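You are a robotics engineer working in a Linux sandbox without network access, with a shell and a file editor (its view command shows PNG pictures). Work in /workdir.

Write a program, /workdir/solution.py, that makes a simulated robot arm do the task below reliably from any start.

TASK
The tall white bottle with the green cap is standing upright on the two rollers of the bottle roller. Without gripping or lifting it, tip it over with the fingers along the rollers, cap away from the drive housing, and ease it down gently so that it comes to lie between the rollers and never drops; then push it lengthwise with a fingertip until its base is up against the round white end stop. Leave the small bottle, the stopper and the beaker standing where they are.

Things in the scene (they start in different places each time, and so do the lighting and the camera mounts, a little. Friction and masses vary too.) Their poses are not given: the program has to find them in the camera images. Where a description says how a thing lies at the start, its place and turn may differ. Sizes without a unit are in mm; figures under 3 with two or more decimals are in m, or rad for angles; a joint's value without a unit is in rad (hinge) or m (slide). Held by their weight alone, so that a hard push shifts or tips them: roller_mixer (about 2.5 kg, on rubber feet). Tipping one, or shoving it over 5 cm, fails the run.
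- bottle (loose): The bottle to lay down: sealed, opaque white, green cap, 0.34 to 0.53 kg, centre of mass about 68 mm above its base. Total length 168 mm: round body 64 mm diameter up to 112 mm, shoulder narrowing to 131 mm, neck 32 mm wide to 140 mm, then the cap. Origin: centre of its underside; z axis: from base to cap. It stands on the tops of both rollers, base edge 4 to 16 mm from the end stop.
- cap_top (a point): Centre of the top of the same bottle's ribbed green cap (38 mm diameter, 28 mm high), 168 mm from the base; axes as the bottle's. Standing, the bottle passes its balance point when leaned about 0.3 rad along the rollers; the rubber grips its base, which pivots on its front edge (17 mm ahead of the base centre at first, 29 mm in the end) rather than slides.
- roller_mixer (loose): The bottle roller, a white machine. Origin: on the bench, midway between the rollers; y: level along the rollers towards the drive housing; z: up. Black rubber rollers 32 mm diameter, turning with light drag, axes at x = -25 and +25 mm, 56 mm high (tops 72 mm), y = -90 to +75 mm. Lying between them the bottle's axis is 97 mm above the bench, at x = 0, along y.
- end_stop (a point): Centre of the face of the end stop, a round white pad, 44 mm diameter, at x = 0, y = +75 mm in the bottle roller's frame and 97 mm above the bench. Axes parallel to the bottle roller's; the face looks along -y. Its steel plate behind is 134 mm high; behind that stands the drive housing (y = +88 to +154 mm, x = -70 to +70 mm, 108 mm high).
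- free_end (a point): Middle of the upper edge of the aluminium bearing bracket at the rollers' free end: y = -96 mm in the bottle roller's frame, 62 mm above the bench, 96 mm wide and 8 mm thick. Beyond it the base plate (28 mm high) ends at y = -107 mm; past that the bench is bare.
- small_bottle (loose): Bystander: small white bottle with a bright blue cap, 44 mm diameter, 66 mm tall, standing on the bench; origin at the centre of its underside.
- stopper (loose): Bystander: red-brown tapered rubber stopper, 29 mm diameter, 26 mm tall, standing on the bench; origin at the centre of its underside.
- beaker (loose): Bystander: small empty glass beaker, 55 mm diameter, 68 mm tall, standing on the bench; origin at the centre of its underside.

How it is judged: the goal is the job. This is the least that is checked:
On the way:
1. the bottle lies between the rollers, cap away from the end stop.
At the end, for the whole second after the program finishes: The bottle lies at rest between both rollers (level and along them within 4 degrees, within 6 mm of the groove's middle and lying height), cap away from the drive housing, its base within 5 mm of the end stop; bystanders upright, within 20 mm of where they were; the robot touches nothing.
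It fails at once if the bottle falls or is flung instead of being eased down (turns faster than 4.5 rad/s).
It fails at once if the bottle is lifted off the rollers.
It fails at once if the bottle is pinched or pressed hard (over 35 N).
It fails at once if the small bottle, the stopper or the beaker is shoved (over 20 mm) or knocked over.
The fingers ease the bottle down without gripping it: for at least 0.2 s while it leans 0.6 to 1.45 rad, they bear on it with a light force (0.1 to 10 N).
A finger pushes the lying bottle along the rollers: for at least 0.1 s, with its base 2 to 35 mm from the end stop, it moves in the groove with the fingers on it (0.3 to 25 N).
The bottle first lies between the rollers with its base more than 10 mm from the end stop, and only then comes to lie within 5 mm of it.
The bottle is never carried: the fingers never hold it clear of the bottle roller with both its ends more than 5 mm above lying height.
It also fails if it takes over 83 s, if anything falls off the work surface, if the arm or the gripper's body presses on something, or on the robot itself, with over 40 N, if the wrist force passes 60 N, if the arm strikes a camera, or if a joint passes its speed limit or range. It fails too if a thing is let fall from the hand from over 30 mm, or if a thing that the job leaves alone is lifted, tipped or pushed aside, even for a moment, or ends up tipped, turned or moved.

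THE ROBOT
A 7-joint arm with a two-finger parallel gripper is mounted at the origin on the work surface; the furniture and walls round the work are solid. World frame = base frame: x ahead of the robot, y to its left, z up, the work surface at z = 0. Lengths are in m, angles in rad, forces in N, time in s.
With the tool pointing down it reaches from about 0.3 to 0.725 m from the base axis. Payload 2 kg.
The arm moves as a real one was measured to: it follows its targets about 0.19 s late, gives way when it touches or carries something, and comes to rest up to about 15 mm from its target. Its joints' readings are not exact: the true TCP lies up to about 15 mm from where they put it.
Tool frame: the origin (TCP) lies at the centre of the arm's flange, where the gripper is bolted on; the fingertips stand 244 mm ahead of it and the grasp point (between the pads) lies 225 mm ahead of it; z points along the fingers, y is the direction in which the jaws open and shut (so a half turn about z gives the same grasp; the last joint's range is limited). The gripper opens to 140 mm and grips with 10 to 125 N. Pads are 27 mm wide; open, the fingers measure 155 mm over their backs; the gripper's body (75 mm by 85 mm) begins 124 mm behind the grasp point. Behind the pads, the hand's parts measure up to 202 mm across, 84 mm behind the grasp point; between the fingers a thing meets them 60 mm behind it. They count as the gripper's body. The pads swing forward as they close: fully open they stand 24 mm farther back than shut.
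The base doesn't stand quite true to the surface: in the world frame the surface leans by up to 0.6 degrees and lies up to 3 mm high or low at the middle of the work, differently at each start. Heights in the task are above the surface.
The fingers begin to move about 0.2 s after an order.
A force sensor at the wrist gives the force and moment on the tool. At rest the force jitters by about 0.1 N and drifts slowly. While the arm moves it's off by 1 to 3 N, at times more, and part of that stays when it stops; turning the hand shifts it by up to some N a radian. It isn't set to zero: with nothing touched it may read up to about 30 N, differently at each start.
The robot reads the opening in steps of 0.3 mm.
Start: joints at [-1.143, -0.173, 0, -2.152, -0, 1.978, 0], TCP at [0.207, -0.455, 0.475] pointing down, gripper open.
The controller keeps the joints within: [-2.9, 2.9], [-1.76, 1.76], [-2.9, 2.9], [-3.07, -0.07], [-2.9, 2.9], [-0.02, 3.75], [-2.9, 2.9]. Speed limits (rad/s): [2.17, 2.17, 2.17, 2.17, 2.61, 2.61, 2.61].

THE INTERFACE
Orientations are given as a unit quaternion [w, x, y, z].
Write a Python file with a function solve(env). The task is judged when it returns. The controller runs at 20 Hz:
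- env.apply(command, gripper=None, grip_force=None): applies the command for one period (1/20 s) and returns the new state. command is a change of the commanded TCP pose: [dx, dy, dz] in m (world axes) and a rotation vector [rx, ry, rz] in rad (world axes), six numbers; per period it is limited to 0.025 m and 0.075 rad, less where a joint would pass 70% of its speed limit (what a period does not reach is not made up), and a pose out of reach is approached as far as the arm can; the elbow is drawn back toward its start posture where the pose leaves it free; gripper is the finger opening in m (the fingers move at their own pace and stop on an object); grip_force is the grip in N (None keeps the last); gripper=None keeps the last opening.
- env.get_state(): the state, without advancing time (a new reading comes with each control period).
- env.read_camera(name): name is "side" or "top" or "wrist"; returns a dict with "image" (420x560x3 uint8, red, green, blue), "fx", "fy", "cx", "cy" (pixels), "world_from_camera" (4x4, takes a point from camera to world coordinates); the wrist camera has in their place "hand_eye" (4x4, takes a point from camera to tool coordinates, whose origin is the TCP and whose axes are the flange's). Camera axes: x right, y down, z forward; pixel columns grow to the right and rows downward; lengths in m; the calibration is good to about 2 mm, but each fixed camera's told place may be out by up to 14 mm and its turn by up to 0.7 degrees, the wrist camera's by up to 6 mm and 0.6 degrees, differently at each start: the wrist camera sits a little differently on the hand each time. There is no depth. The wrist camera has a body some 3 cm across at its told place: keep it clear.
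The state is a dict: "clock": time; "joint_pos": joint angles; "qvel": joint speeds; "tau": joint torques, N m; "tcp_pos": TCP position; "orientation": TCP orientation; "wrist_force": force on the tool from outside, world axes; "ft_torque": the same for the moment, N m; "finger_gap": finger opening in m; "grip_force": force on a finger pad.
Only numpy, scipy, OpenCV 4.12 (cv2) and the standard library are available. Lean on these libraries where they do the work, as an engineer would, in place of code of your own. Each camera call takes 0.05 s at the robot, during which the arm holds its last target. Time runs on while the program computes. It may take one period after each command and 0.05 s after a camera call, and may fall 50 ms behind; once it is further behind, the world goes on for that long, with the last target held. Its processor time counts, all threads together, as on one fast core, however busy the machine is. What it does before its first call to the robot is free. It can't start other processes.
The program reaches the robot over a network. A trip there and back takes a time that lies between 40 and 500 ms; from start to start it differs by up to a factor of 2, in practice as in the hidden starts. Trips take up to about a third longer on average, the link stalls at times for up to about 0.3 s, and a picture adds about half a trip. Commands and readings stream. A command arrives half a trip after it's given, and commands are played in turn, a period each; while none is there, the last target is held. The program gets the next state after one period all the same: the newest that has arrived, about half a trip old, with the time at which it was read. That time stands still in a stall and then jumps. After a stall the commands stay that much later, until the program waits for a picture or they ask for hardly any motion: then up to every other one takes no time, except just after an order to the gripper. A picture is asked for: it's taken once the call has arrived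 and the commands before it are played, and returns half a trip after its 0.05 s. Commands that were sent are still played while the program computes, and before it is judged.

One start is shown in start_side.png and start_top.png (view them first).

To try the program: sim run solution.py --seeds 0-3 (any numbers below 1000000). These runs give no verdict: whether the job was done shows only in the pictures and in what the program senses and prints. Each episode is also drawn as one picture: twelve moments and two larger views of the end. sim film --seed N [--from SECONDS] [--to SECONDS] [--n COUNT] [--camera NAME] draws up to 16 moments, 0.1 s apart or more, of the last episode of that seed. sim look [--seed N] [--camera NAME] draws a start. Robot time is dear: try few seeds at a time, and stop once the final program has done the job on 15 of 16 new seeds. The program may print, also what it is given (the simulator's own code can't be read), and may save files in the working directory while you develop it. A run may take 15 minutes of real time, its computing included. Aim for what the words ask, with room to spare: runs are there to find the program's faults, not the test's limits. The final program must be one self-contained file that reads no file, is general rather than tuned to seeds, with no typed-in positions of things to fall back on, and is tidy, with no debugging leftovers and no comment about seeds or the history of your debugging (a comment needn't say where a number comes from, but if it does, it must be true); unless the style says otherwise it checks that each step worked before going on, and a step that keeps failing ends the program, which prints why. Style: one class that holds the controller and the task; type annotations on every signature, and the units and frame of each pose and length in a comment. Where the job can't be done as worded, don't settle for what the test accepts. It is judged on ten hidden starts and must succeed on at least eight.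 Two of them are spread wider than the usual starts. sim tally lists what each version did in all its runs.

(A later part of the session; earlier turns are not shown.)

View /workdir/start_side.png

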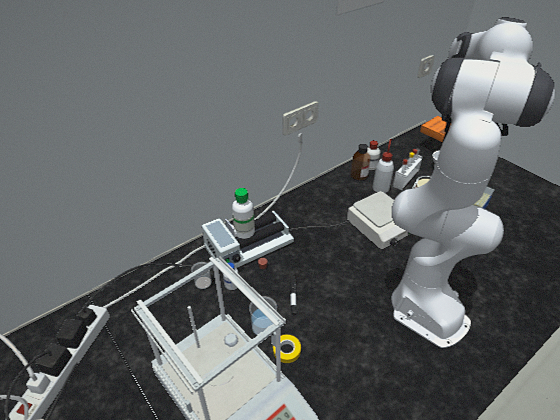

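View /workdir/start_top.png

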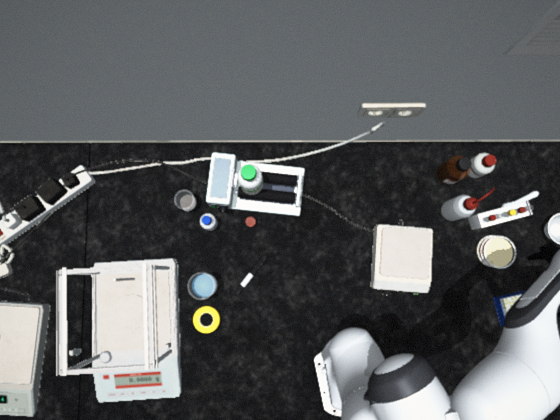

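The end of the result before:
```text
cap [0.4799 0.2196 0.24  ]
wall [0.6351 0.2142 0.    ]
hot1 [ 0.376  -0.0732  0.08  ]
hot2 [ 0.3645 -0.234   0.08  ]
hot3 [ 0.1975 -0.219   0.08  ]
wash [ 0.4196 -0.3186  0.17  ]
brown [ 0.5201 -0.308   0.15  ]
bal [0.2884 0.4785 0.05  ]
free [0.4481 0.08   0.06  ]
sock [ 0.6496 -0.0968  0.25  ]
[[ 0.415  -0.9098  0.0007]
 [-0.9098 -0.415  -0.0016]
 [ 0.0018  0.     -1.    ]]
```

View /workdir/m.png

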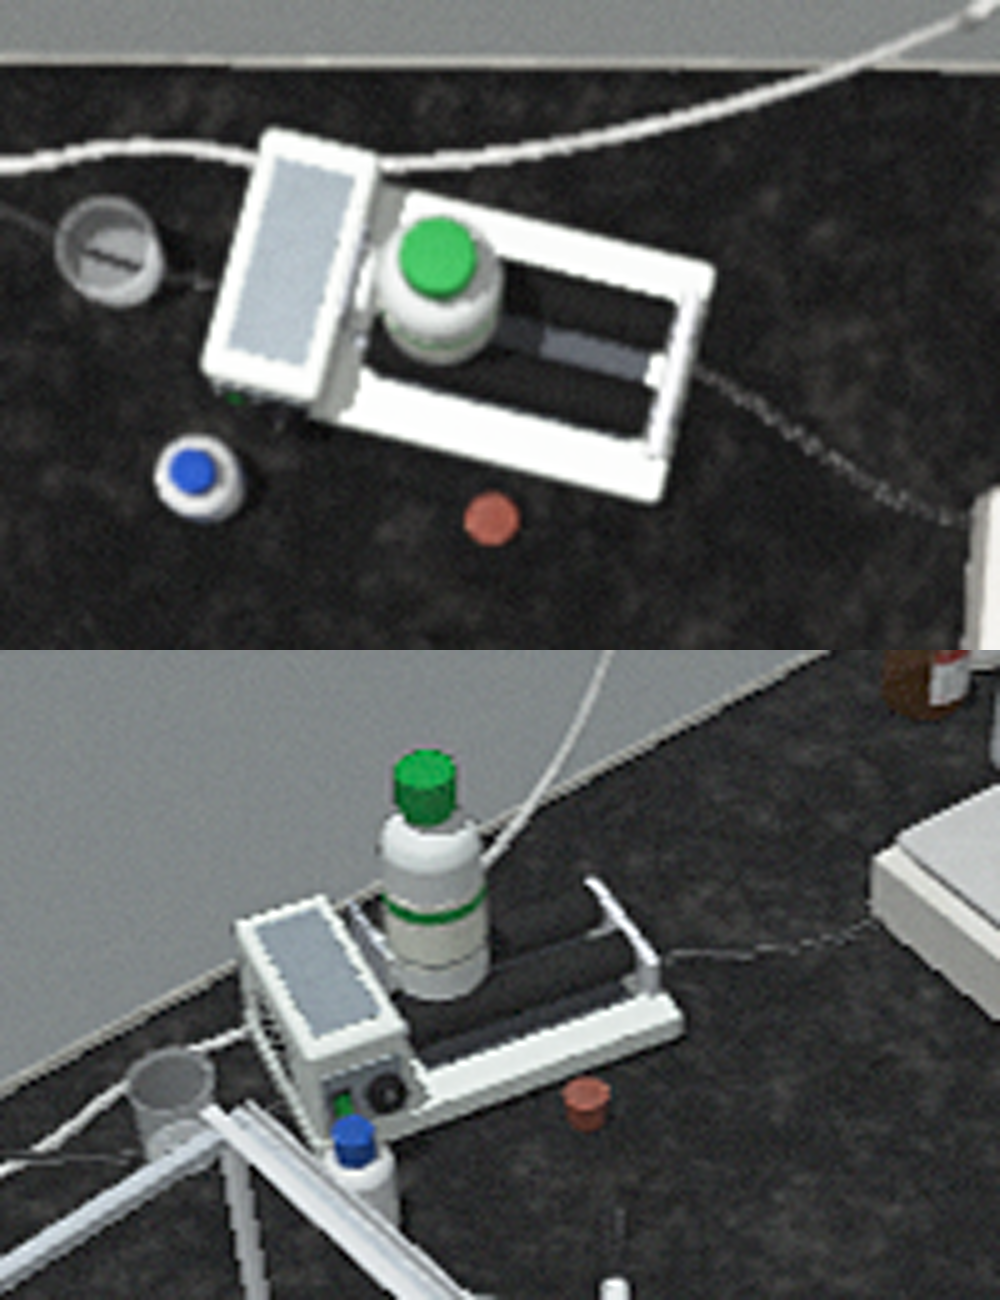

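```bash
cd /workdir; mkdir -p dev/tops; for s in $(seq 10 39); do p=$(sim look --seed $s --camera top | awk '{print $2}'); mv $p dev/tops/$s.png; done; python3 -c "
import cv2,numpy as np
ims=[cv2.imread(f'dev/tops/{i}.png')[110:300,170:490] for i in range(10,40)]
cv2.imwrite('m.png',np.vstack([np.hstack(ims[i*5:i*5+5]) for i in range(6)]))"
```

View /workdir/m.png

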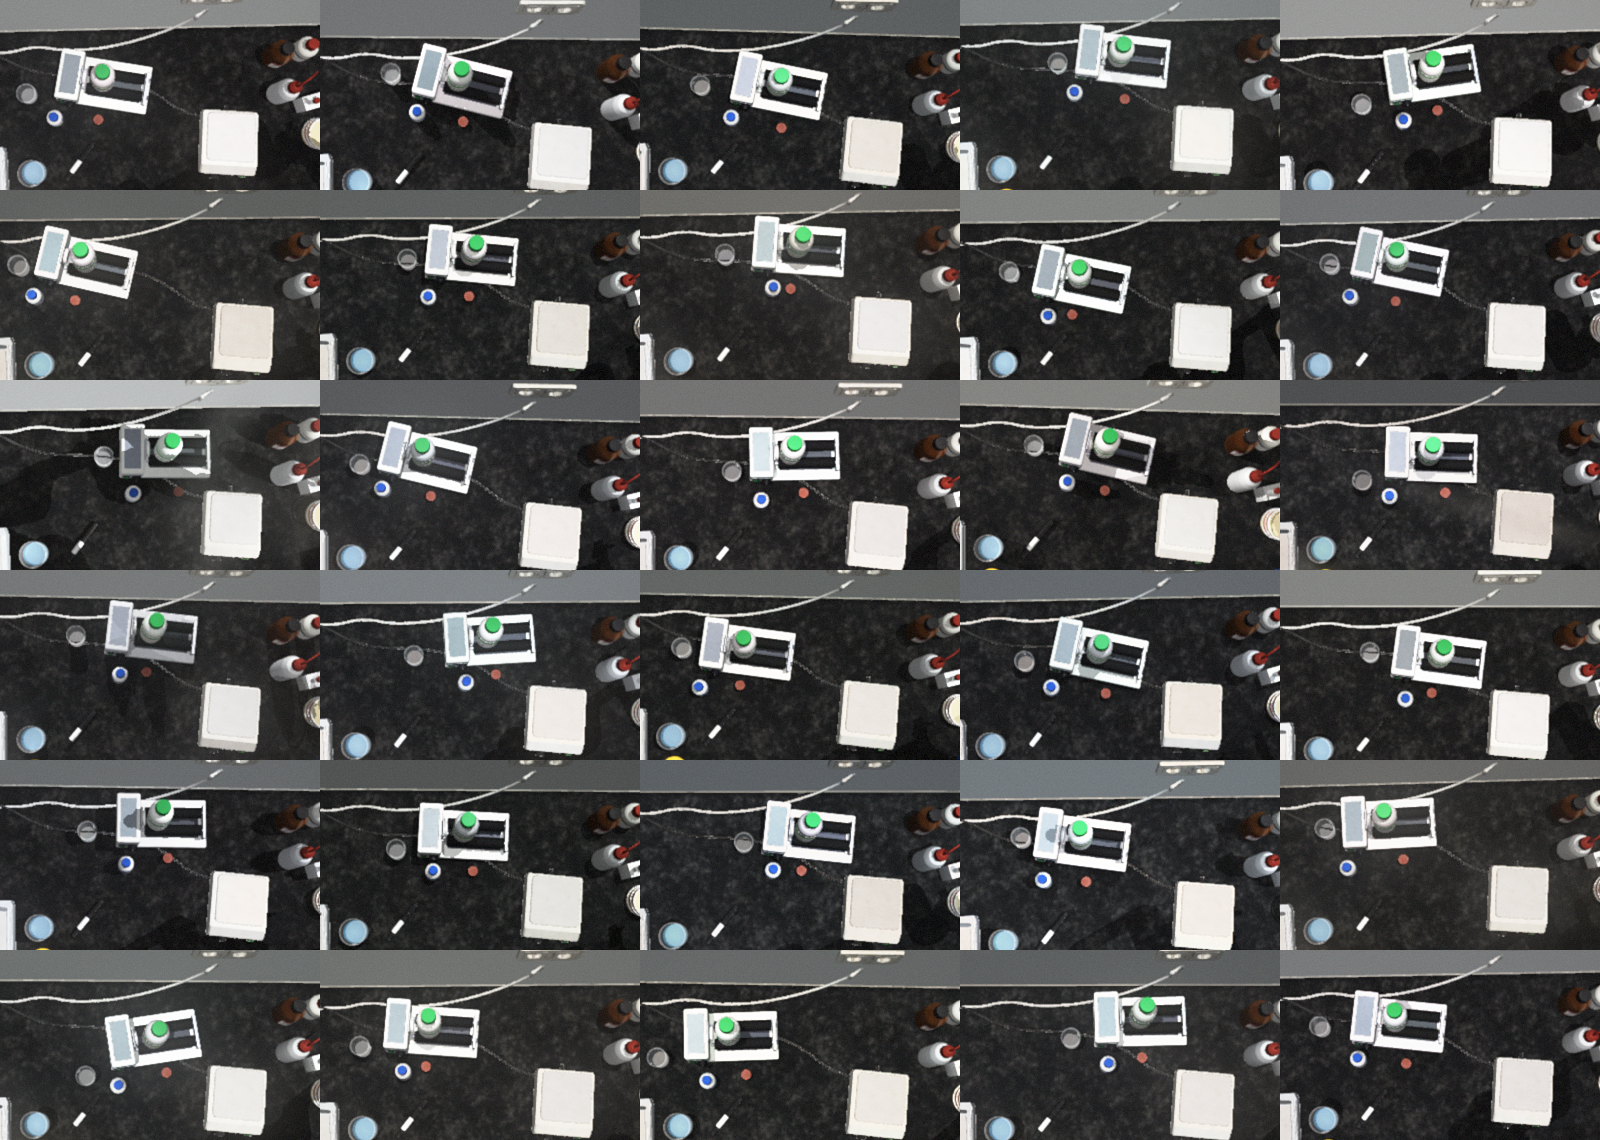

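```bash
cd /workdir; cat > dev/probe.py <<'E'
import pickle, numpy as np, cv2
from scipy.spatial.transform import Rotation as R
def solve(env):
    np.set_printoptions(precision=4,suppress=True)
    s=env.get_state(); D={'log':[],'pics':[]}
    top=env.read_camera('top'); D['top']=top; D['side']=env.read_camera('side')
    hsv=cv2.cvtColor(top['image'],cv2.COLOR_RGB2HSV)
    m=cv2.inRange(hsv,(50,100,90),(85,255,255))
    n,l,st,ce=cv2.connectedComponentsWithStats(m); k=1+np.argmax(st[1:,4]); u,v=ce[k]
    T=top['world_from_camera'];d=T[:3,:3]@[(u-top['cx'])/top['fx'],(v-top['cy'])/top['fy'],1];cap=T[:3,3]+d*(.235-T[2,3])/d[2]
    print(cap)
    C=[s['tcp_pos'].copy(),R.from_quat(s['orientation'],scalar_first=True)]
    def step(p,r,g=None):
        s=env.apply(np.r_[p-C[0],(r*C[1].inv()).as_rotvec()],gripper=g); C[0],C[1]=p,r
        D['log'].append((p,r.as_quat(scalar_first=True),s)); return s
    def move(p,r,T,g=None,hold=20):
        p0,r0=C; w=(r*r0.inv()).as_rotvec(); N=int(T*20)
        for i in range(1,N+1):
            t=i/N; a=t**3*(10-15*t+6*t*t); step(p0+a*(p-p0),R.from_rotvec(a*w)*r0,g)
        for i in range(hold): s=step(p,r)
        print('err',(s['tcp_pos']-p)*1e3,np.degrees((R.from_quat(s['orientation'],scalar_first=True)*r.inv()).as_rotvec()),s['joint_pos'],s['wrist_force'],s['clock'])
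    def pic():
        c=env.read_camera('wrist'); s=step(*C); D['pics'].append((c,s))
    down=R.from_euler('x',np.pi)
    move(np.array([.42,-.2,.56]),R.from_euler('z',-.5)*down,2,hold=1)
    P=np.array([cap[0]-.02,cap[1]-.02,.56])
    move(P,down,2.5); pic()
    move(P,down,.1,g=.052,hold=30); pic()
    move(P,R.from_euler('z',1.2)*down,2); pic()
    move(P,R.from_euler('z',-1.2)*down,3); pic()
    move(np.array([cap[0]-.01,cap[1],.52]),down,2); pic()
    move(np.array([cap[0]-.01,cap[1],.52]),down,.1,g=0,hold=30); pic()
    r=R.from_euler('x',.75)*down
    tip=np.array([cap[0]-.02,cap[1]-.17,.2])
    move(tip+[0,0,.1]-r.apply([0,0,.244]),r,3); pic()
    move(tip-r.apply([0,0,.244]),r,2); pic()
    move(tip-r.apply([0,0,.244])+[0,.04,0],r,4); pic()
    move(tip-r.apply([0,0,.244]),r,2,g=.14); pic()
    D['side2']=env.read_camera('side')
    pickle.dump(D,open('/workdir/dev/probe_%d.pkl'%int(cap[1]*1000),'wb'))
E
sim run dev/probe.py --seeds 0; sim run dev/probe.py --seeds 20; ls dev pics
```

```text
seed 0: ran (37.81 s)
  peaks (forces smoothed over 0.04 s; joint_speed as a share of its limit): {'wrist_N': 1.68, 'joint_speed': 0.56}
  printed:
    [0.4803 0.2191 0.235 ]
    err [-4.6118  0.2838 -2.2874] [-1.6761 -0.6284 -0.6499] [-0.737  -0.3354  0.2507 -2.0957  0.0627  1.7932 -0.0005] [  5.5276  14.8829 -23.1843] 2.2917
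    err [-2.4171 -3.2499 -1.8457] [0.6751 0.3036 0.5989] [ 0.0613 -0.2132  0.3067 -1.9688  0.0783  1.7638  0.3359] [  3.8523  12.4078 -23.5614] 5.7833
    err [-2.4834 -3.2729 -1.9179] [0.7115 0.4177 0.6231] [ 0.2107 -0.2053  0.1724 -1.9687  0.0501  1.7639  0.359 ] [  4.1277  12.8827 -23.6825] 7.5833
    err [-3.0938 -1.8191 -1.8302] [ 0.6636  0.4537 -0.8765] [ 0.382  -0.2018  0.0208 -1.9683  0.0183  1.7639 -0.7859] [  4.0308   9.1751 -23.3097] 10.775
    err [-2.0682 -3.6089 -2.2304] [-0.0804  0.1731  0.7552] [ 0.304  -0.2017  0.0899 -1.9681  0.0182  1.7639  1.5753] [  7.0598  14.2304 -23.7944] 14.975
    err [ 0.7028 -0.4648  2.5476] [ 0.3473  1.0207 -0.8896] [ 0.4253 -0.13    0.0069 -1.9796  0.0145  1.836   0.4438] [  3.8679  12.5716 -23.8202] 18.1667
    err [ 0.7028 -0.4615  2.5504] [ 0.3482  1.0192 -0.8831] [ 0.4253 -0.13    0.0069 -1.9796  0.0145  1.836   0.4437] [  3.9106  12.4243 -23.7076] 19.9583
    err [-1.9945  1.684  -1.7886] [-1.2082 -0.1633 -0.5203] [ 0.0541 -0.1966 -0.4025 -2.1539  0.6126  1.6827 -0.4862] [  3.9136  12.4306 -22.625 ] 24.0583
    err [1.2645 0.1043 3.0484] [-0.3728  1.0167  0.7217] [-0.1657 -0.0668 -0.1947 -2.2557  0.684   1.794  -0.6584] [  4.1989  12.5319 -22.3686] 27.5
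    err [ 5.0757 -4.9352 -2.6676] [0.1721 0.3674 1.8293] [-0.2242 -0.0785 -0.0636 -2.2902  0.731   1.8364 -0.6543] [  4.2266  12.3079 -21.974 ] 32.8833
    err [-0.7703  2.724  -1.1567] [-0.0023 -0.5308 -1.2135] [-0.2649 -0.0785 -0.0914 -2.2861  0.7264  1.837  -0.672 ] [  4.0887  12.6425 -22.0862] 36.0667
seed 0 drawn, picture: /workdir/pics/film_3_0.png
1 run
seed 20: ran (38.28 s)
  peaks (forces smoothed over 0.04 s; joint_speed as a share of its limit): {'wrist_N': 1.09, 'joint_speed': 0.56}
  printed:
    [0.486 0.019 0.235]
    err [-5.1882 -0.3193 -2.4311] [-1.6876 -0.6236 -0.7412] [-0.7388 -0.3362  0.2507 -2.0968  0.0627  1.7936 -0.0008] [14.7427 -3.8065  3.3762] 2.3167
    err [-1.9325 -0.1568 -2.5212] [ 0.2486 -0.6105 -0.367 ] [-0.2159 -0.3158  0.1832 -2.0806  0.0627  1.7799 -0.0475] [13.6815 -4.7942  2.7489] 5.8167
    err [-2.0052 -0.9806 -2.5038] [ 0.7533 -0.5711  0.6405] [-0.1205 -0.3115  0.0982 -2.0806  0.0445  1.7799 -0.0471] [13.5315 -5.0945  3.0948] 7.7917
    err [-2.0098  0.4548 -2.64  ] [ 0.7651 -0.4953 -0.7738] [ 0.0428 -0.3097 -0.0401 -2.0806  0.0011  1.7799 -1.1821] [14.6709 -7.5559  2.7965] 10.9917
    err [-1.317  -1.7133 -2.9543] [-0.48   -0.4716  0.826 ] [-0.1391 -0.3096  0.1166 -2.0791  0.028   1.7799  1.152 ] [15.9799 -3.1341  3.4256] 15.2083
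    err [0.7347 0.3147 2.675 ] [ 0.6113  0.802  -0.8477] [ 0.0504 -0.2588 -0.0105 -2.1145  0.009   1.8423  0.0525] [13.7694 -4.7233  2.9507] 18.4083
    err [0.7391 0.3178 2.6772] [ 0.6117  0.7995 -0.8005] [ 0.0504 -0.2588 -0.0105 -2.1145  0.009   1.8423  0.0517] [13.9052 -4.7091  3.1931] 20.25
    err [-0.6775  3.2588 -2.0034] [-0.783  -0.3144 -0.1779] [-0.5252  0.1731 -0.1998 -1.7002  0.5762  1.3627 -0.7576] [14.034  -5.6584  2.5657] 24.4667
    err [2.364  1.3487 3.3849] [ 0.9862  0.0992 -0.0961] [-0.7209  0.2511  0.0256 -1.8272  0.5567  1.5332 -0.83  ] [13.6867 -5.7471  3.0942] 27.8833
    err [ 3.2205 -4.4965 -2.3581] [0.6773 0.0461 1.6595] [-0.7525  0.2004  0.1143 -1.9157  0.5521  1.5848 -0.8249] [13.6198 -6.1284  3.0357] 33.1667
    err [-0.2374  4.5336 -0.1892] [-0.2169 -0.6145 -0.9661] [-0.7793  0.2324  0.0941 -1.8656  0.5477  1.5856 -0.8248] [14.0083 -5.9253  2.949 ] 36.3833
seed 20 drawn, picture: /workdir/pics/film_4_20.png
1 run
dev:
a.py
dump.py
dump_1313.pkl
dump_97058.pkl
probe.py
probe_19.pkl
probe_219.pkl
tops

pics:
film_3_0.png
film_4_20.png
look_1.png
look_2.png
look_3.png
look_4.png
look_5.png
look_6.png
look_7.png
look_8.png
```

```bash
cd /workdir; python3 -c "
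import cv2,numpy as np,pickle
for n in (19,219):
  D=pickle.load(open(f'dev/probe_{n}.pkl','rb'))
  ims=[c['image'][...,::-1] for c,s in D['pics']]+[D['side2']['image'][...,::-1],D['side']['image'][...,::-1]]
  cv2.imwrite(f'm{n}.png',np.vstack([np.hstack(ims[i*3:i*3+3]) for i in range(4)]))"
```

View /workdir/m19.png

View /workdir/m219.png

View /workdir/pics/film_4_20.png

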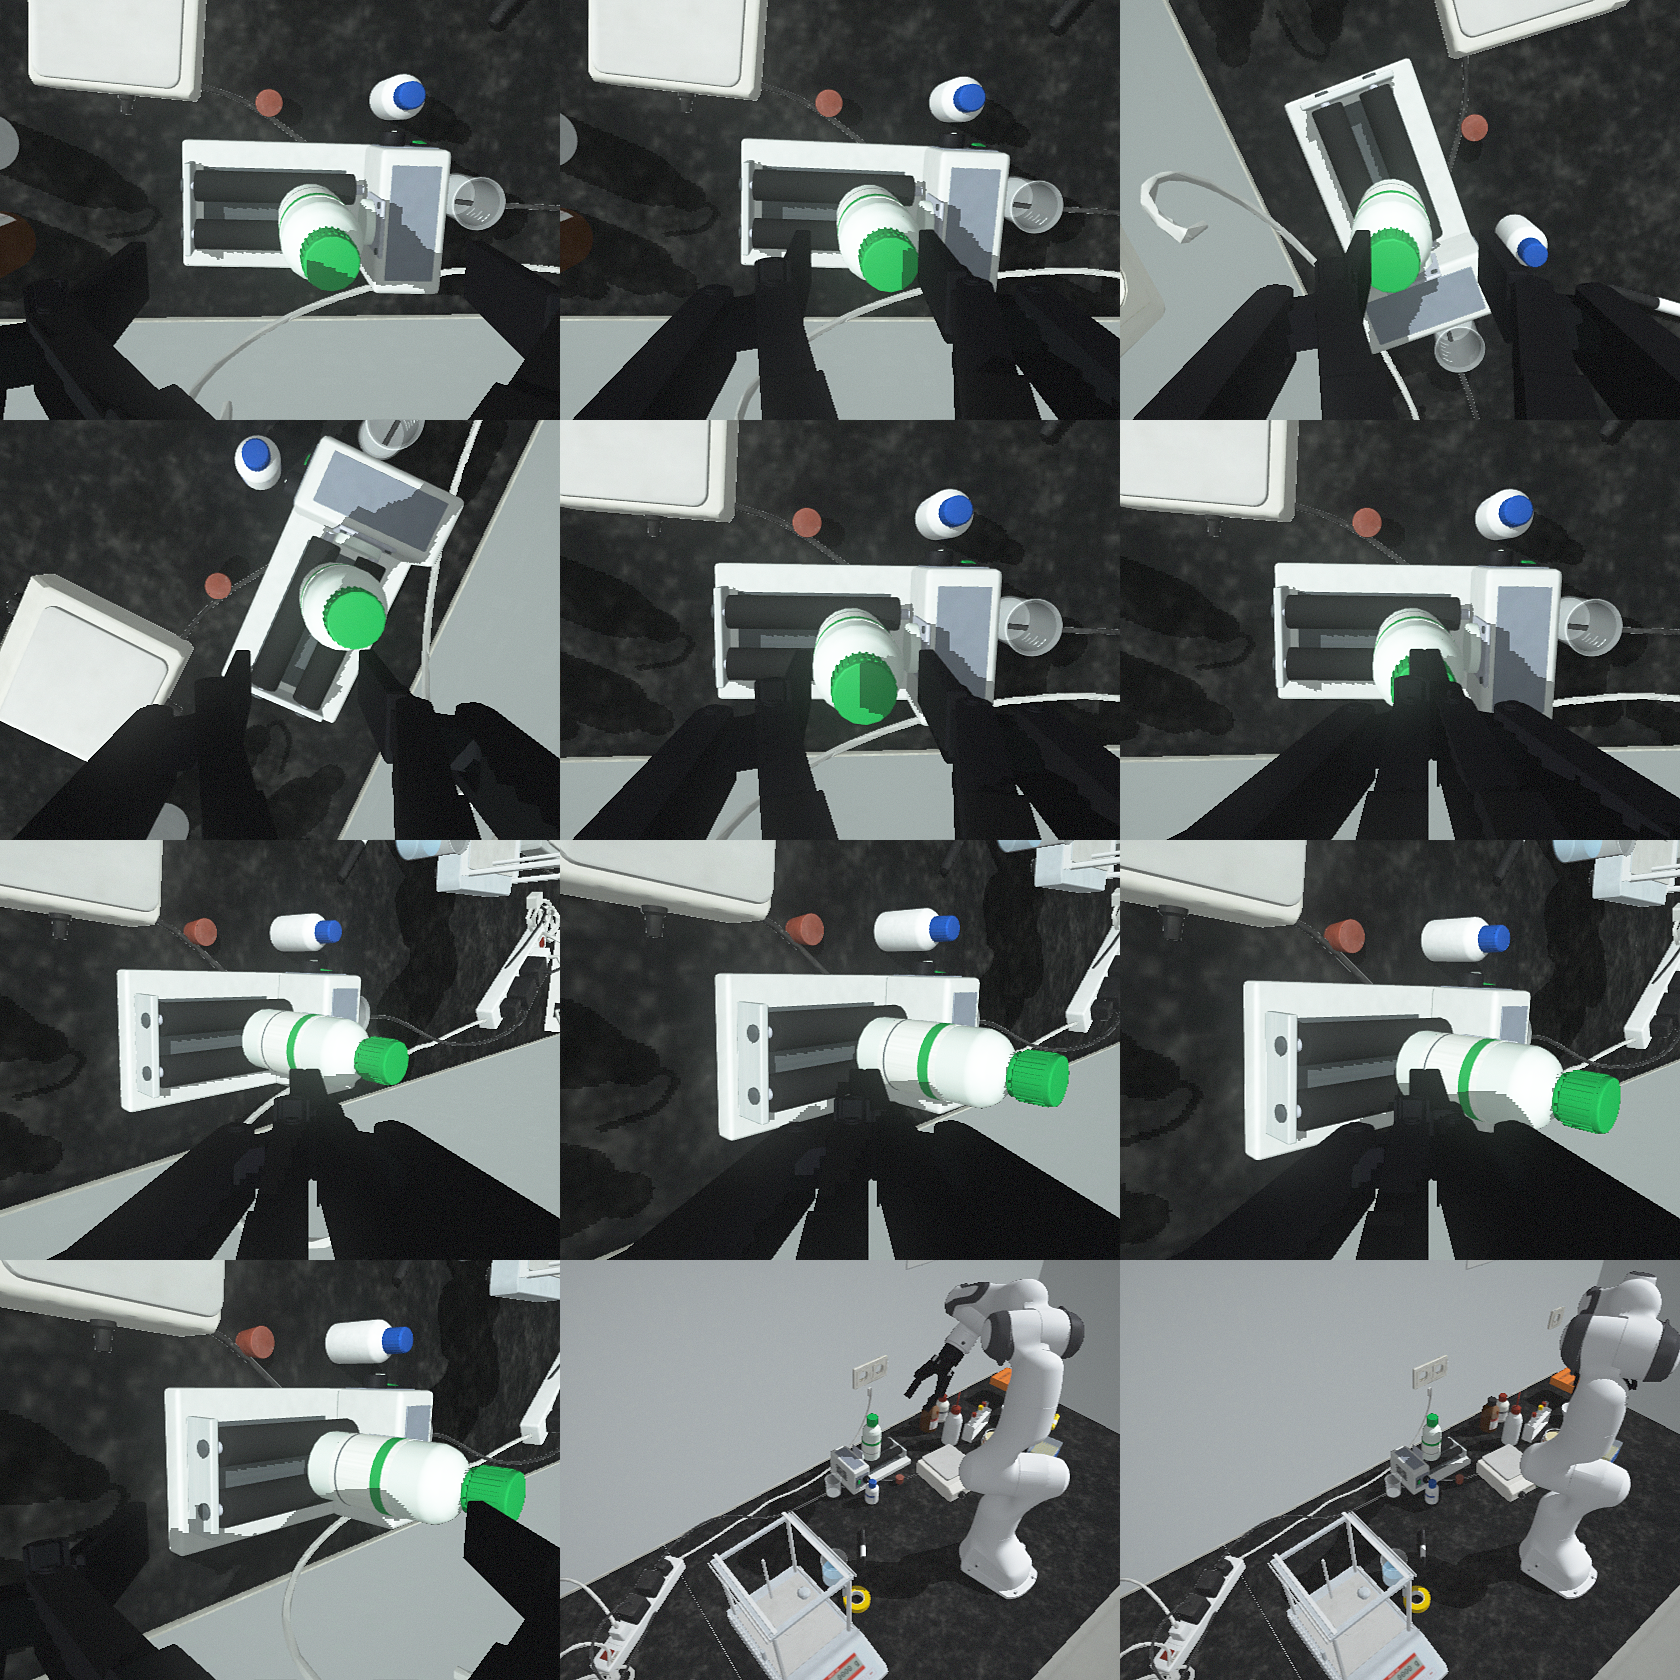

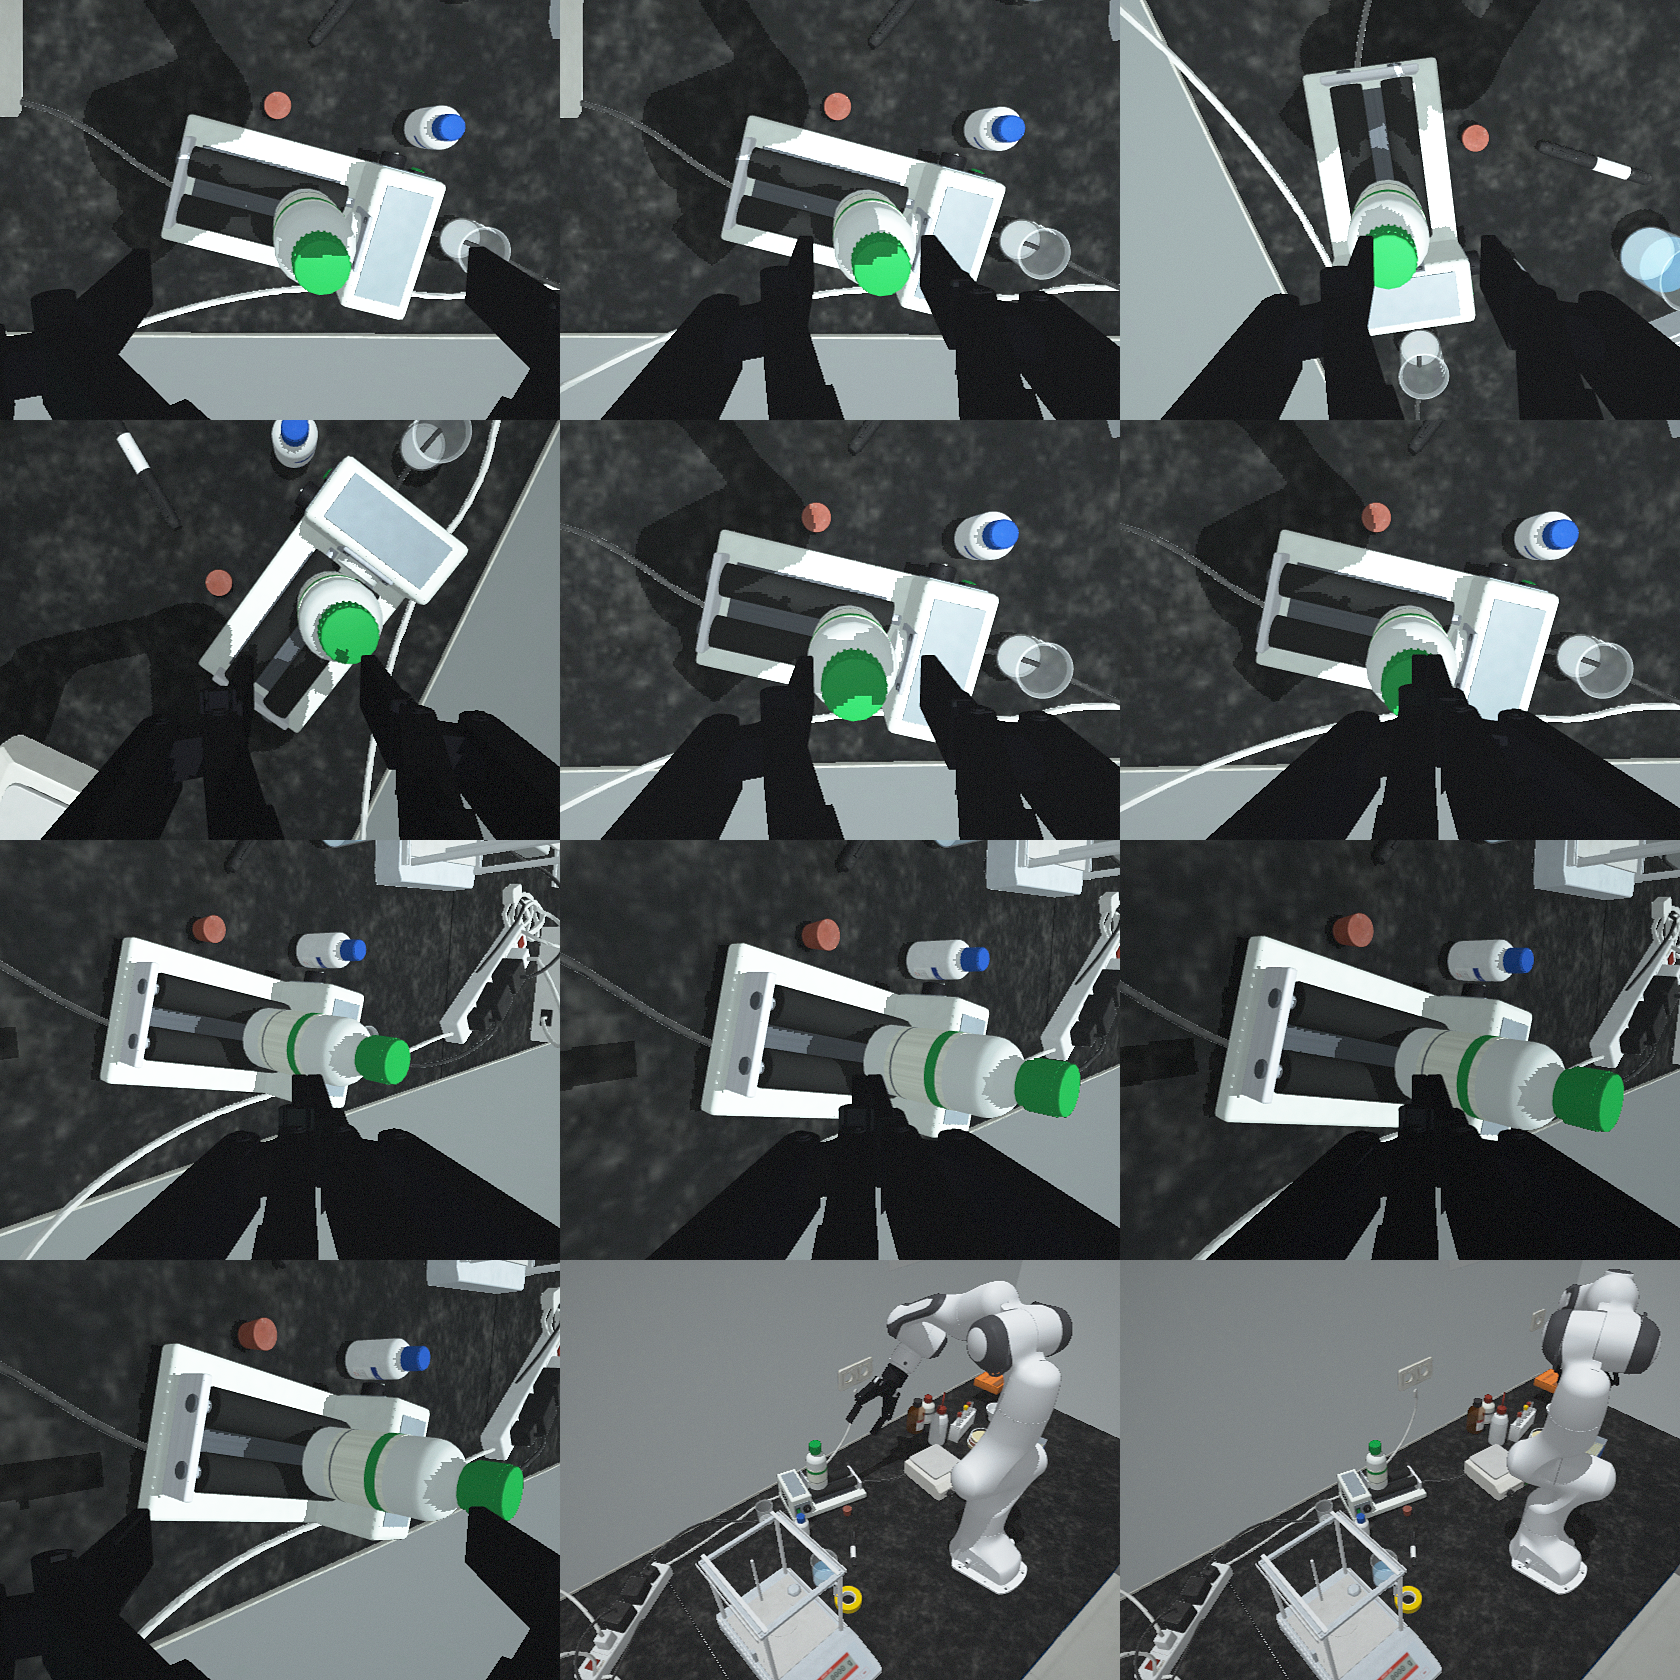

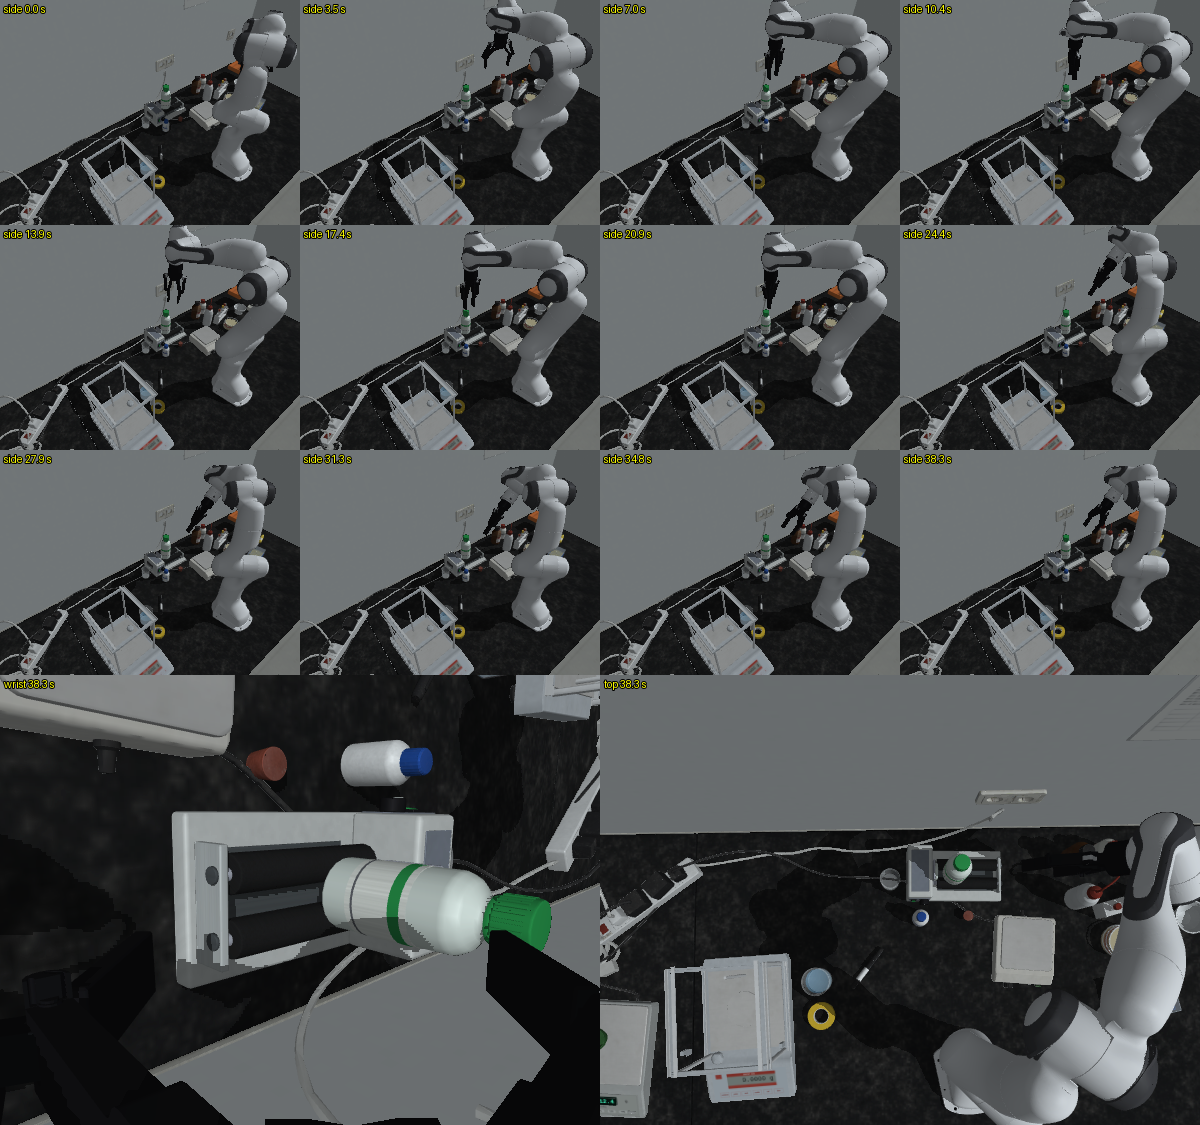

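```bash
cd /workdir; cat > dev/b.py <<'E'
import pickle,numpy as np,cv2
from scipy.spatial.transform import Rotation as R
np.set_printoptions(precision=1,suppress=True,linewidth=200)
Q=lambda q:R.from_quat(q,scalar_first=True)
D=pickle.load(open('dev/probe_19.pkl','rb'))
L=D['log']
for i in range(470,len(L),4):
    p,q,s=L[i]; p0,q0,_=L[i-6]
    tip=p0+Q(q0).apply([0,0,.23]); t=s['tcp_pos']+Q(s['orientation']).apply([0,0,.23])
    print(i,'%.2f'%s['clock'],tip*1e3,(t-tip)*1e3,np.degrees((Q(s['orientation'])*Q(q0).inv()).as_rotvec()),np.degrees(s['joint_pos']),s['wrist_force'],'%.1f'%(s['finger_gap']*1e3))
print([round(L[i][2]['finger_gap']*1e3,1) for i in range(110,145)])
c=D['top'];s=D['side']
cv2.imwrite('m.png',np.vstack([cv2.resize(c['image'][120:260,380:560,::-1],None,fx=5,fy=5,interpolation=cv2.INTER_CUBIC),cv2.resize(s['image'][110:250,290:470,::-1],None,fx=5,fy=5,interpolation=cv2.INTER_CUBIC)]))
E
python3 dev/b.py
```

View /workdir/m.png

```text
470 25.33 [ 466.  -160.5  309.9] [ 1.5  2.7 -2.3] [-0.2 -0.7  0. ] [-34.    9.9  -7.3 -97.4  33.   78.1 -43.4] [14.  -5.7  2.7] 0.0
474 25.52 [ 466.  -160.5  306.2] [1.6 3.1 0.2] [ 0.1 -0.6  0. ] [-34.9  10.1  -6.3 -97.4  33.   78.1 -43.4] [13.9 -5.5  3.4] 0.0
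478 25.73 [ 466.  -160.5  297.1] [1.4 3.8 3.3] [ 0.6 -0.2  0. ] [-35.8  10.8  -5.4 -97.5  33.   78.2 -43.4] [13.8 -5.5  3.3] 0.0
482 25.93 [ 466.  -160.5  282.7] [2.7 3.5 3.2] [ 0.7  0.1 -0.2] [-36.5  11.5  -4.5 -98.7  32.9  79.8 -43.8] [14.  -5.6  4.7] 0.0
486 26.14 [ 466.  -160.5  264.9] [3.1 3.5 1.4] [ 0.8  0.2 -0.3] [ -37.1   12.2   -3.6 -100.5   32.7   82.   -44.9] [14.2 -6.2  2.6] 0.0
490 26.33 [ 466.  -160.5  246.4] [3.1 3.6 2.1] [ 0.8  0.3 -0.3] [ -37.6   12.9   -2.9 -102.    32.6   84.   -45.8] [13.9 -7.   2.6] 0.0
494 26.54 [ 466.  -160.5  230. ] [2.8 3.9 2.2] [ 0.9  0.3 -0.3] [ -38.2   13.6   -2.1 -103.4   32.5   85.8  -46.8] [14.4 -5.7  3.1] 0.0
498 26.73 [ 466.  -160.5  218.1] [2.6 4.2 3.8] [ 0.9  0.3 -0.3] [ -38.7   14.1   -1.4 -104.2   32.4   87.   -47.3] [14.3 -6.4  2.8] 0.0
502 26.93 [ 466.  -160.5  211.8] [2.4 4.4 5. ] [ 1.   0.3 -0.3] [ -39.2   14.4   -0.8 -104.6   32.3   87.6  -47.5] [13.8 -6.   3.3] 0.0
506 27.14 [ 466.  -160.5  210.3] [2.3 4.5 5.9] [ 1.   0.3 -0.3] [ -39.8   14.4   -0.2 -104.7   32.2   87.7  -47.6] [13.9 -6.1  3. ] 0.0
510 27.33 [ 466.  -160.5  210.2] [2.3 4.4 5.9] [ 1.   0.2 -0.2] [ -40.1   14.4    0.2 -104.7   32.1   87.7  -47.6] [13.7 -6.1  3.2] 0.0
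514 27.53 [ 466.  -160.5  210.2] [2.4 4.3 6. ] [ 1.   0.2 -0.2] [ -40.6   14.4    0.7 -104.7   32.    87.8  -47.6] [13.7 -5.9  3. ] 0.0
518 27.73 [ 466.  -160.5  210.2] [2.3 4.3 6.1] [ 1.   0.1 -0.1] [ -41.    14.4    1.1 -104.7   32.    87.8  -47.6] [13.6 -6.1  3. ] 0.0
522 28.16 [ 466.  -160.5  210.2] [2.3 4.2 6.1] [ 1.   0.1 -0. ] [ -41.8   14.4    2.  -104.7   31.8   87.9  -47.6] [13.9 -5.7  3.2] 0.0
526 28.37 [ 466.  -160.5  210.2] [2.3 4.2 6.1] [ 1.  0. -0.] [ -42.    14.4    2.2 -104.7   31.8   87.9  -47.6] [14.2 -5.8  3.5] 0.0
530 28.57 [ 466.  -160.5  210.2] [2.3 4.2 6.1] [ 1.  0. -0.] [ -42.2   14.4    2.5 -104.7   31.7   87.9  -47.6] [13.8 -5.4  3.4] 0.0
534 28.77 [ 466.  -160.3  210.2] [2.3 4.2 6. ] [ 1. -0.  0.] [ -42.5   14.4    2.8 -104.7   31.7   88.   -47.6] [13.9 -5.7  3.5] 0.0
538 28.97 [ 466.  -159.9  210.2] [2.4 4.2 5.8] [ 1.  -0.1  0.1] [ -42.8   14.4    3.1 -104.8   31.6   88.1  -47.6] [13.8 -5.6  3.4] 0.0
542 29.16 [ 466.  -158.9  210.2] [2.7 4.1 5.5] [ 1.1 -0.1  0.1] [ -43.    14.4    3.4 -104.9   31.6   88.1  -47.6] [13.5 -5.2  3.5] 0.0
546 29.38 [ 466.  -157.3  210.2] [3.  4.  4.9] [ 1.1 -0.1  0.2] [ -43.1   14.4    3.7 -105.    31.6   88.3  -47.6] [13.6 -5.7  3.2] 0.0
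550 29.56 [ 466.  -155.2  210.2] [3.3 3.5 4.1] [ 1.2 -0.1  0.3] [ -43.2   14.4    4.  -105.2   31.6   88.4  -47.6] [13.9 -6.1  2.9] 0.0
554 29.76 [ 466.  -152.6  210.2] [3.4 2.  3.5] [ 1.2 -0.1  0.4] [ -43.2   14.4    4.2 -105.3   31.6   88.5  -47.6] [13.8 -6.   3.7] 0.0
558 29.97 [ 466.  -149.5  210.2] [3.7 0.6 2.6] [ 1.2 -0.1  0.5] [ -43.3   14.4    4.4 -105.4   31.6   88.6  -47.6] [13.7 -6.6  3.5] 0.0
562 30.13 [ 466.  -146.   210.2] [ 4.  -0.6  1.6] [ 1.3 -0.1  0.7] [ -43.3   14.4    4.7 -105.6   31.6   88.8  -47.6] [13.7 -5.8  3.3] 0.0
566 30.37 [ 466.  -142.4  210.2] [ 3.8 -0.7  0.9] [ 1.2 -0.1  0.9] [ -43.3   14.1    5.  -106.1   31.6   89.1  -47.6] [13.9 -6.1  3.6] 0.0
570 30.57 [ 466.  -138.6  210.2] [ 3.2 -1.5  0.9] [ 1.2 -0.1  1. ] [ -43.3   13.7    5.3 -106.7   31.6   89.4  -47.6] [13.6 -5.9  2.8] 0.0
574 30.77 [ 466.  -135.   210.2] [ 2.4 -2.   0.7] [ 1.1 -0.1  1.2] [ -43.3   13.3    5.5 -107.2   31.6   89.6  -47.6] [13.6 -5.8  2.9] 0.0
578 30.98 [ 466.  -131.5  210.2] [ 1.7 -2.4  0.4] [ 1.  -0.1  1.3] [ -43.3   12.9    5.8 -107.8   31.6   89.9  -47.6] [13.1 -5.5  2.8] 0.0
582 31.17 [ 466.  -128.4  210.2] [ 1.  -2.9  0.1] [ 0.9 -0.1  1.5] [ -43.3   12.6    6.  -108.3   31.6   90.1  -47.5] [13.1 -5.9  2.5] 0.0
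586 31.37 [ 466.  -125.8  210.2] [ 0.3 -3.2 -0. ] [ 0.9 -0.1  1.5] [ -43.3   12.3    6.2 -108.7   31.6   90.3  -47.5] [13.8 -6.2  3.2] 0.0
590 31.57 [ 466.  -123.7  210.2] [-0.4 -3.3 -0.2] [ 0.8 -0.   1.6] [ -43.3   12.     6.4 -109.1   31.6   90.5  -47.4] [13.9 -5.8  3.7] 0.0
594 31.77 [ 466.  -122.1  210.2] [-0.9 -3.4 -0.2] [ 0.8 -0.   1.6] [ -43.3   11.8    6.5 -109.4   31.6   90.6  -47.3] [13.8 -6.1  3.1] 0.0
598 31.97 [ 466.  -121.1  210.2] [-1.3 -3.4 -0.3] [0.7 0.  1.6] [ -43.3   11.6    6.6 -109.6   31.6   90.7  -47.3] [14. -6.  3.] 0.0
602 32.17 [ 466.  -120.6  210.2] [-1.5 -3.2 -0.4] [0.7 0.  1.6] [ -43.2   11.5    6.6 -109.7   31.6   90.7  -47.3] [13.6 -6.6  3.1] 0.0
606 32.37 [ 466.  -120.5  210.2] [-1.6 -2.9 -0.5] [0.7 0.  1.6] [ -43.2   11.5    6.6 -109.7   31.6   90.8  -47.3] [13.9 -6.2  2.7] 0.0
610 32.57 [ 466.  -120.5  210.2] [-1.6 -2.8 -0.5] [0.7 0.  1.6] [ -43.1   11.5    6.6 -109.8   31.6   90.8  -47.3] [14.  -6.2  2.6] 0.0
614 32.77 [ 466.  -120.5  210.2] [-1.5 -2.7 -0.5] [0.7 0.  1.6] [ -43.1   11.5    6.6 -109.8   31.6   90.8  -47.3] [13.9 -6.   2.8] 0.0
618 32.98 [ 466.  -120.5  210.2] [-1.5 -2.7 -0.5] [0.7 0.  1.7] [ -43.1   11.5    6.6 -109.8   31.6   90.8  -47.3] [13.6 -6.3  2.6] 0.0
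622 33.17 [ 466.  -120.5  210.2] [-1.5 -2.6 -0.5] [0.7 0.  1.7] [ -43.1   11.5    6.6 -109.8   31.6   90.8  -47.3] [13.6 -6.1  3. ] 0.0
626 33.53 [ 466.  -120.5  210.2] [-1.4 -2.5 -0.5] [0.7 0.  1.7] [ -43.1   11.5    6.6 -109.8   31.6   90.8  -47.3] [13.8 -6.2  2.7] 0.0
630 33.74 [ 466.  -120.5  210.2] [-1.4 -2.5 -0.5] [0.7 0.  1.7] [ -43.1   11.5    6.6 -109.8   31.6   90.8  -47.3] [14.  -6.   2.9] 20.2
634 33.93 [ 466.  -121.1  210.2] [-1.4 -1.9 -0.5] [0.7 0.  1.7] [ -43.1   11.5    6.6 -109.8   31.6   90.8  -47.3] [13.9 -6.3  2.9] 68.3
638 34.11 [ 466.  -123.7  210.2] [-1.4  0.2 -0.6] [0.6 0.  1.6] [ -43.1   11.5    6.5 -109.8   31.6   90.8  -47.3] [14.1 -6.3  3. ] 111.9
642 34.33 [ 466.  -128.4  210.2] [-2.2  2.1 -0.9] [0.6 0.1 1.3] [ -43.1   11.5    6.2 -109.8   31.6   90.8  -47.3] [13.8 -5.9  3.2] 140.0
646 34.53 [ 466.  -135.   210.2] [-2.5  7.7 -1. ] [0.6 0.1 1.2] [ -43.1   11.5    6.1 -109.8   31.6   90.8  -47.3] [13.8 -6.   3. ] 140.0
650 34.73 [ 466.  -142.4  210.2] [-2.6 12.  -0.6] [0.5 0.  0.8] [ -43.1   11.5    5.8 -109.7   31.6   90.8  -47.3] [14.1 -5.7  3. ] 140.0
654 34.93 [ 466.  -149.5  210.2] [-1.7 12.4  1.1] [ 0.2 -0.2  0.3] [ -43.5   11.5    5.5 -109.2   31.6   90.8  -47.3] [13.8 -6.6  3.9] 140.0
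658 35.13 [ 466.  -155.2  210.2] [ 0.4 11.   1.5] [ 0.  -0.5 -0.3] [ -43.9   12.     5.4 -108.5   31.6   90.8  -47.3] [13.9 -6.   3.5] 140.0
662 35.30 [ 466.  -158.9  210.2] [2.3 9.9 0.8] [ 0.  -0.6 -0.6] [ -44.2   12.5    5.4 -107.9   31.6   90.8  -47.3] [13.8 -5.8  3.5] 140.0
666 35.53 [ 466.  -160.3  210.2] [ 3.8  6.5 -0.3] [-0.1 -0.6 -0.9] [ -44.5   13.1    5.4 -107.2   31.5   90.8  -47.3] [13.3 -6.   2.8] 140.0
670 35.73 [ 466.  -160.5  210.2] [ 4.4  4.8 -0.6] [-0.2 -0.6 -0.9] [ -44.6   13.3    5.4 -106.9   31.4   90.8  -47.3] [14.5 -6.1  2.6] 140.0
674 35.93 [ 466.  -160.5  210.2] [ 4.5  4.4 -0.7] [-0.2 -0.6 -0.9] [ -44.6   13.3    5.4 -106.9   31.4   90.8  -47.3] [14.1 -6.1  3. ] 140.0
678 36.13 [ 466.  -160.5  210.2] [ 4.4  4.2 -0.7] [-0.2 -0.6 -0.9] [ -44.6   13.3    5.4 -106.9   31.4   90.8  -47.3] [14.2 -6.1  2.6] 140.0
682 36.33 [ 466.  -160.5  210.2] [ 4.2  3.9 -0.8] [-0.2 -0.6 -1. ] [ -44.6   13.3    5.4 -106.9   31.4   90.8  -47.3] [14.4 -6.   3. ] 140.0
[140.0, 140.0, 140.0, 140.0, 140.0, 140.0, 140.0, 134.0, 122.0, 109.3, 94.8, 84.4, 71.7, 61.3, 52.1, 52.1, 52.1, 52.1, 52.1, 52.1, 52.1, 52.1, 52.1, 52.1, 52.1, 52.1, 52.1, 52.1, 52.1, 52.1, 52.1, 52.1, 52.1, 52.1, 52.1]
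```

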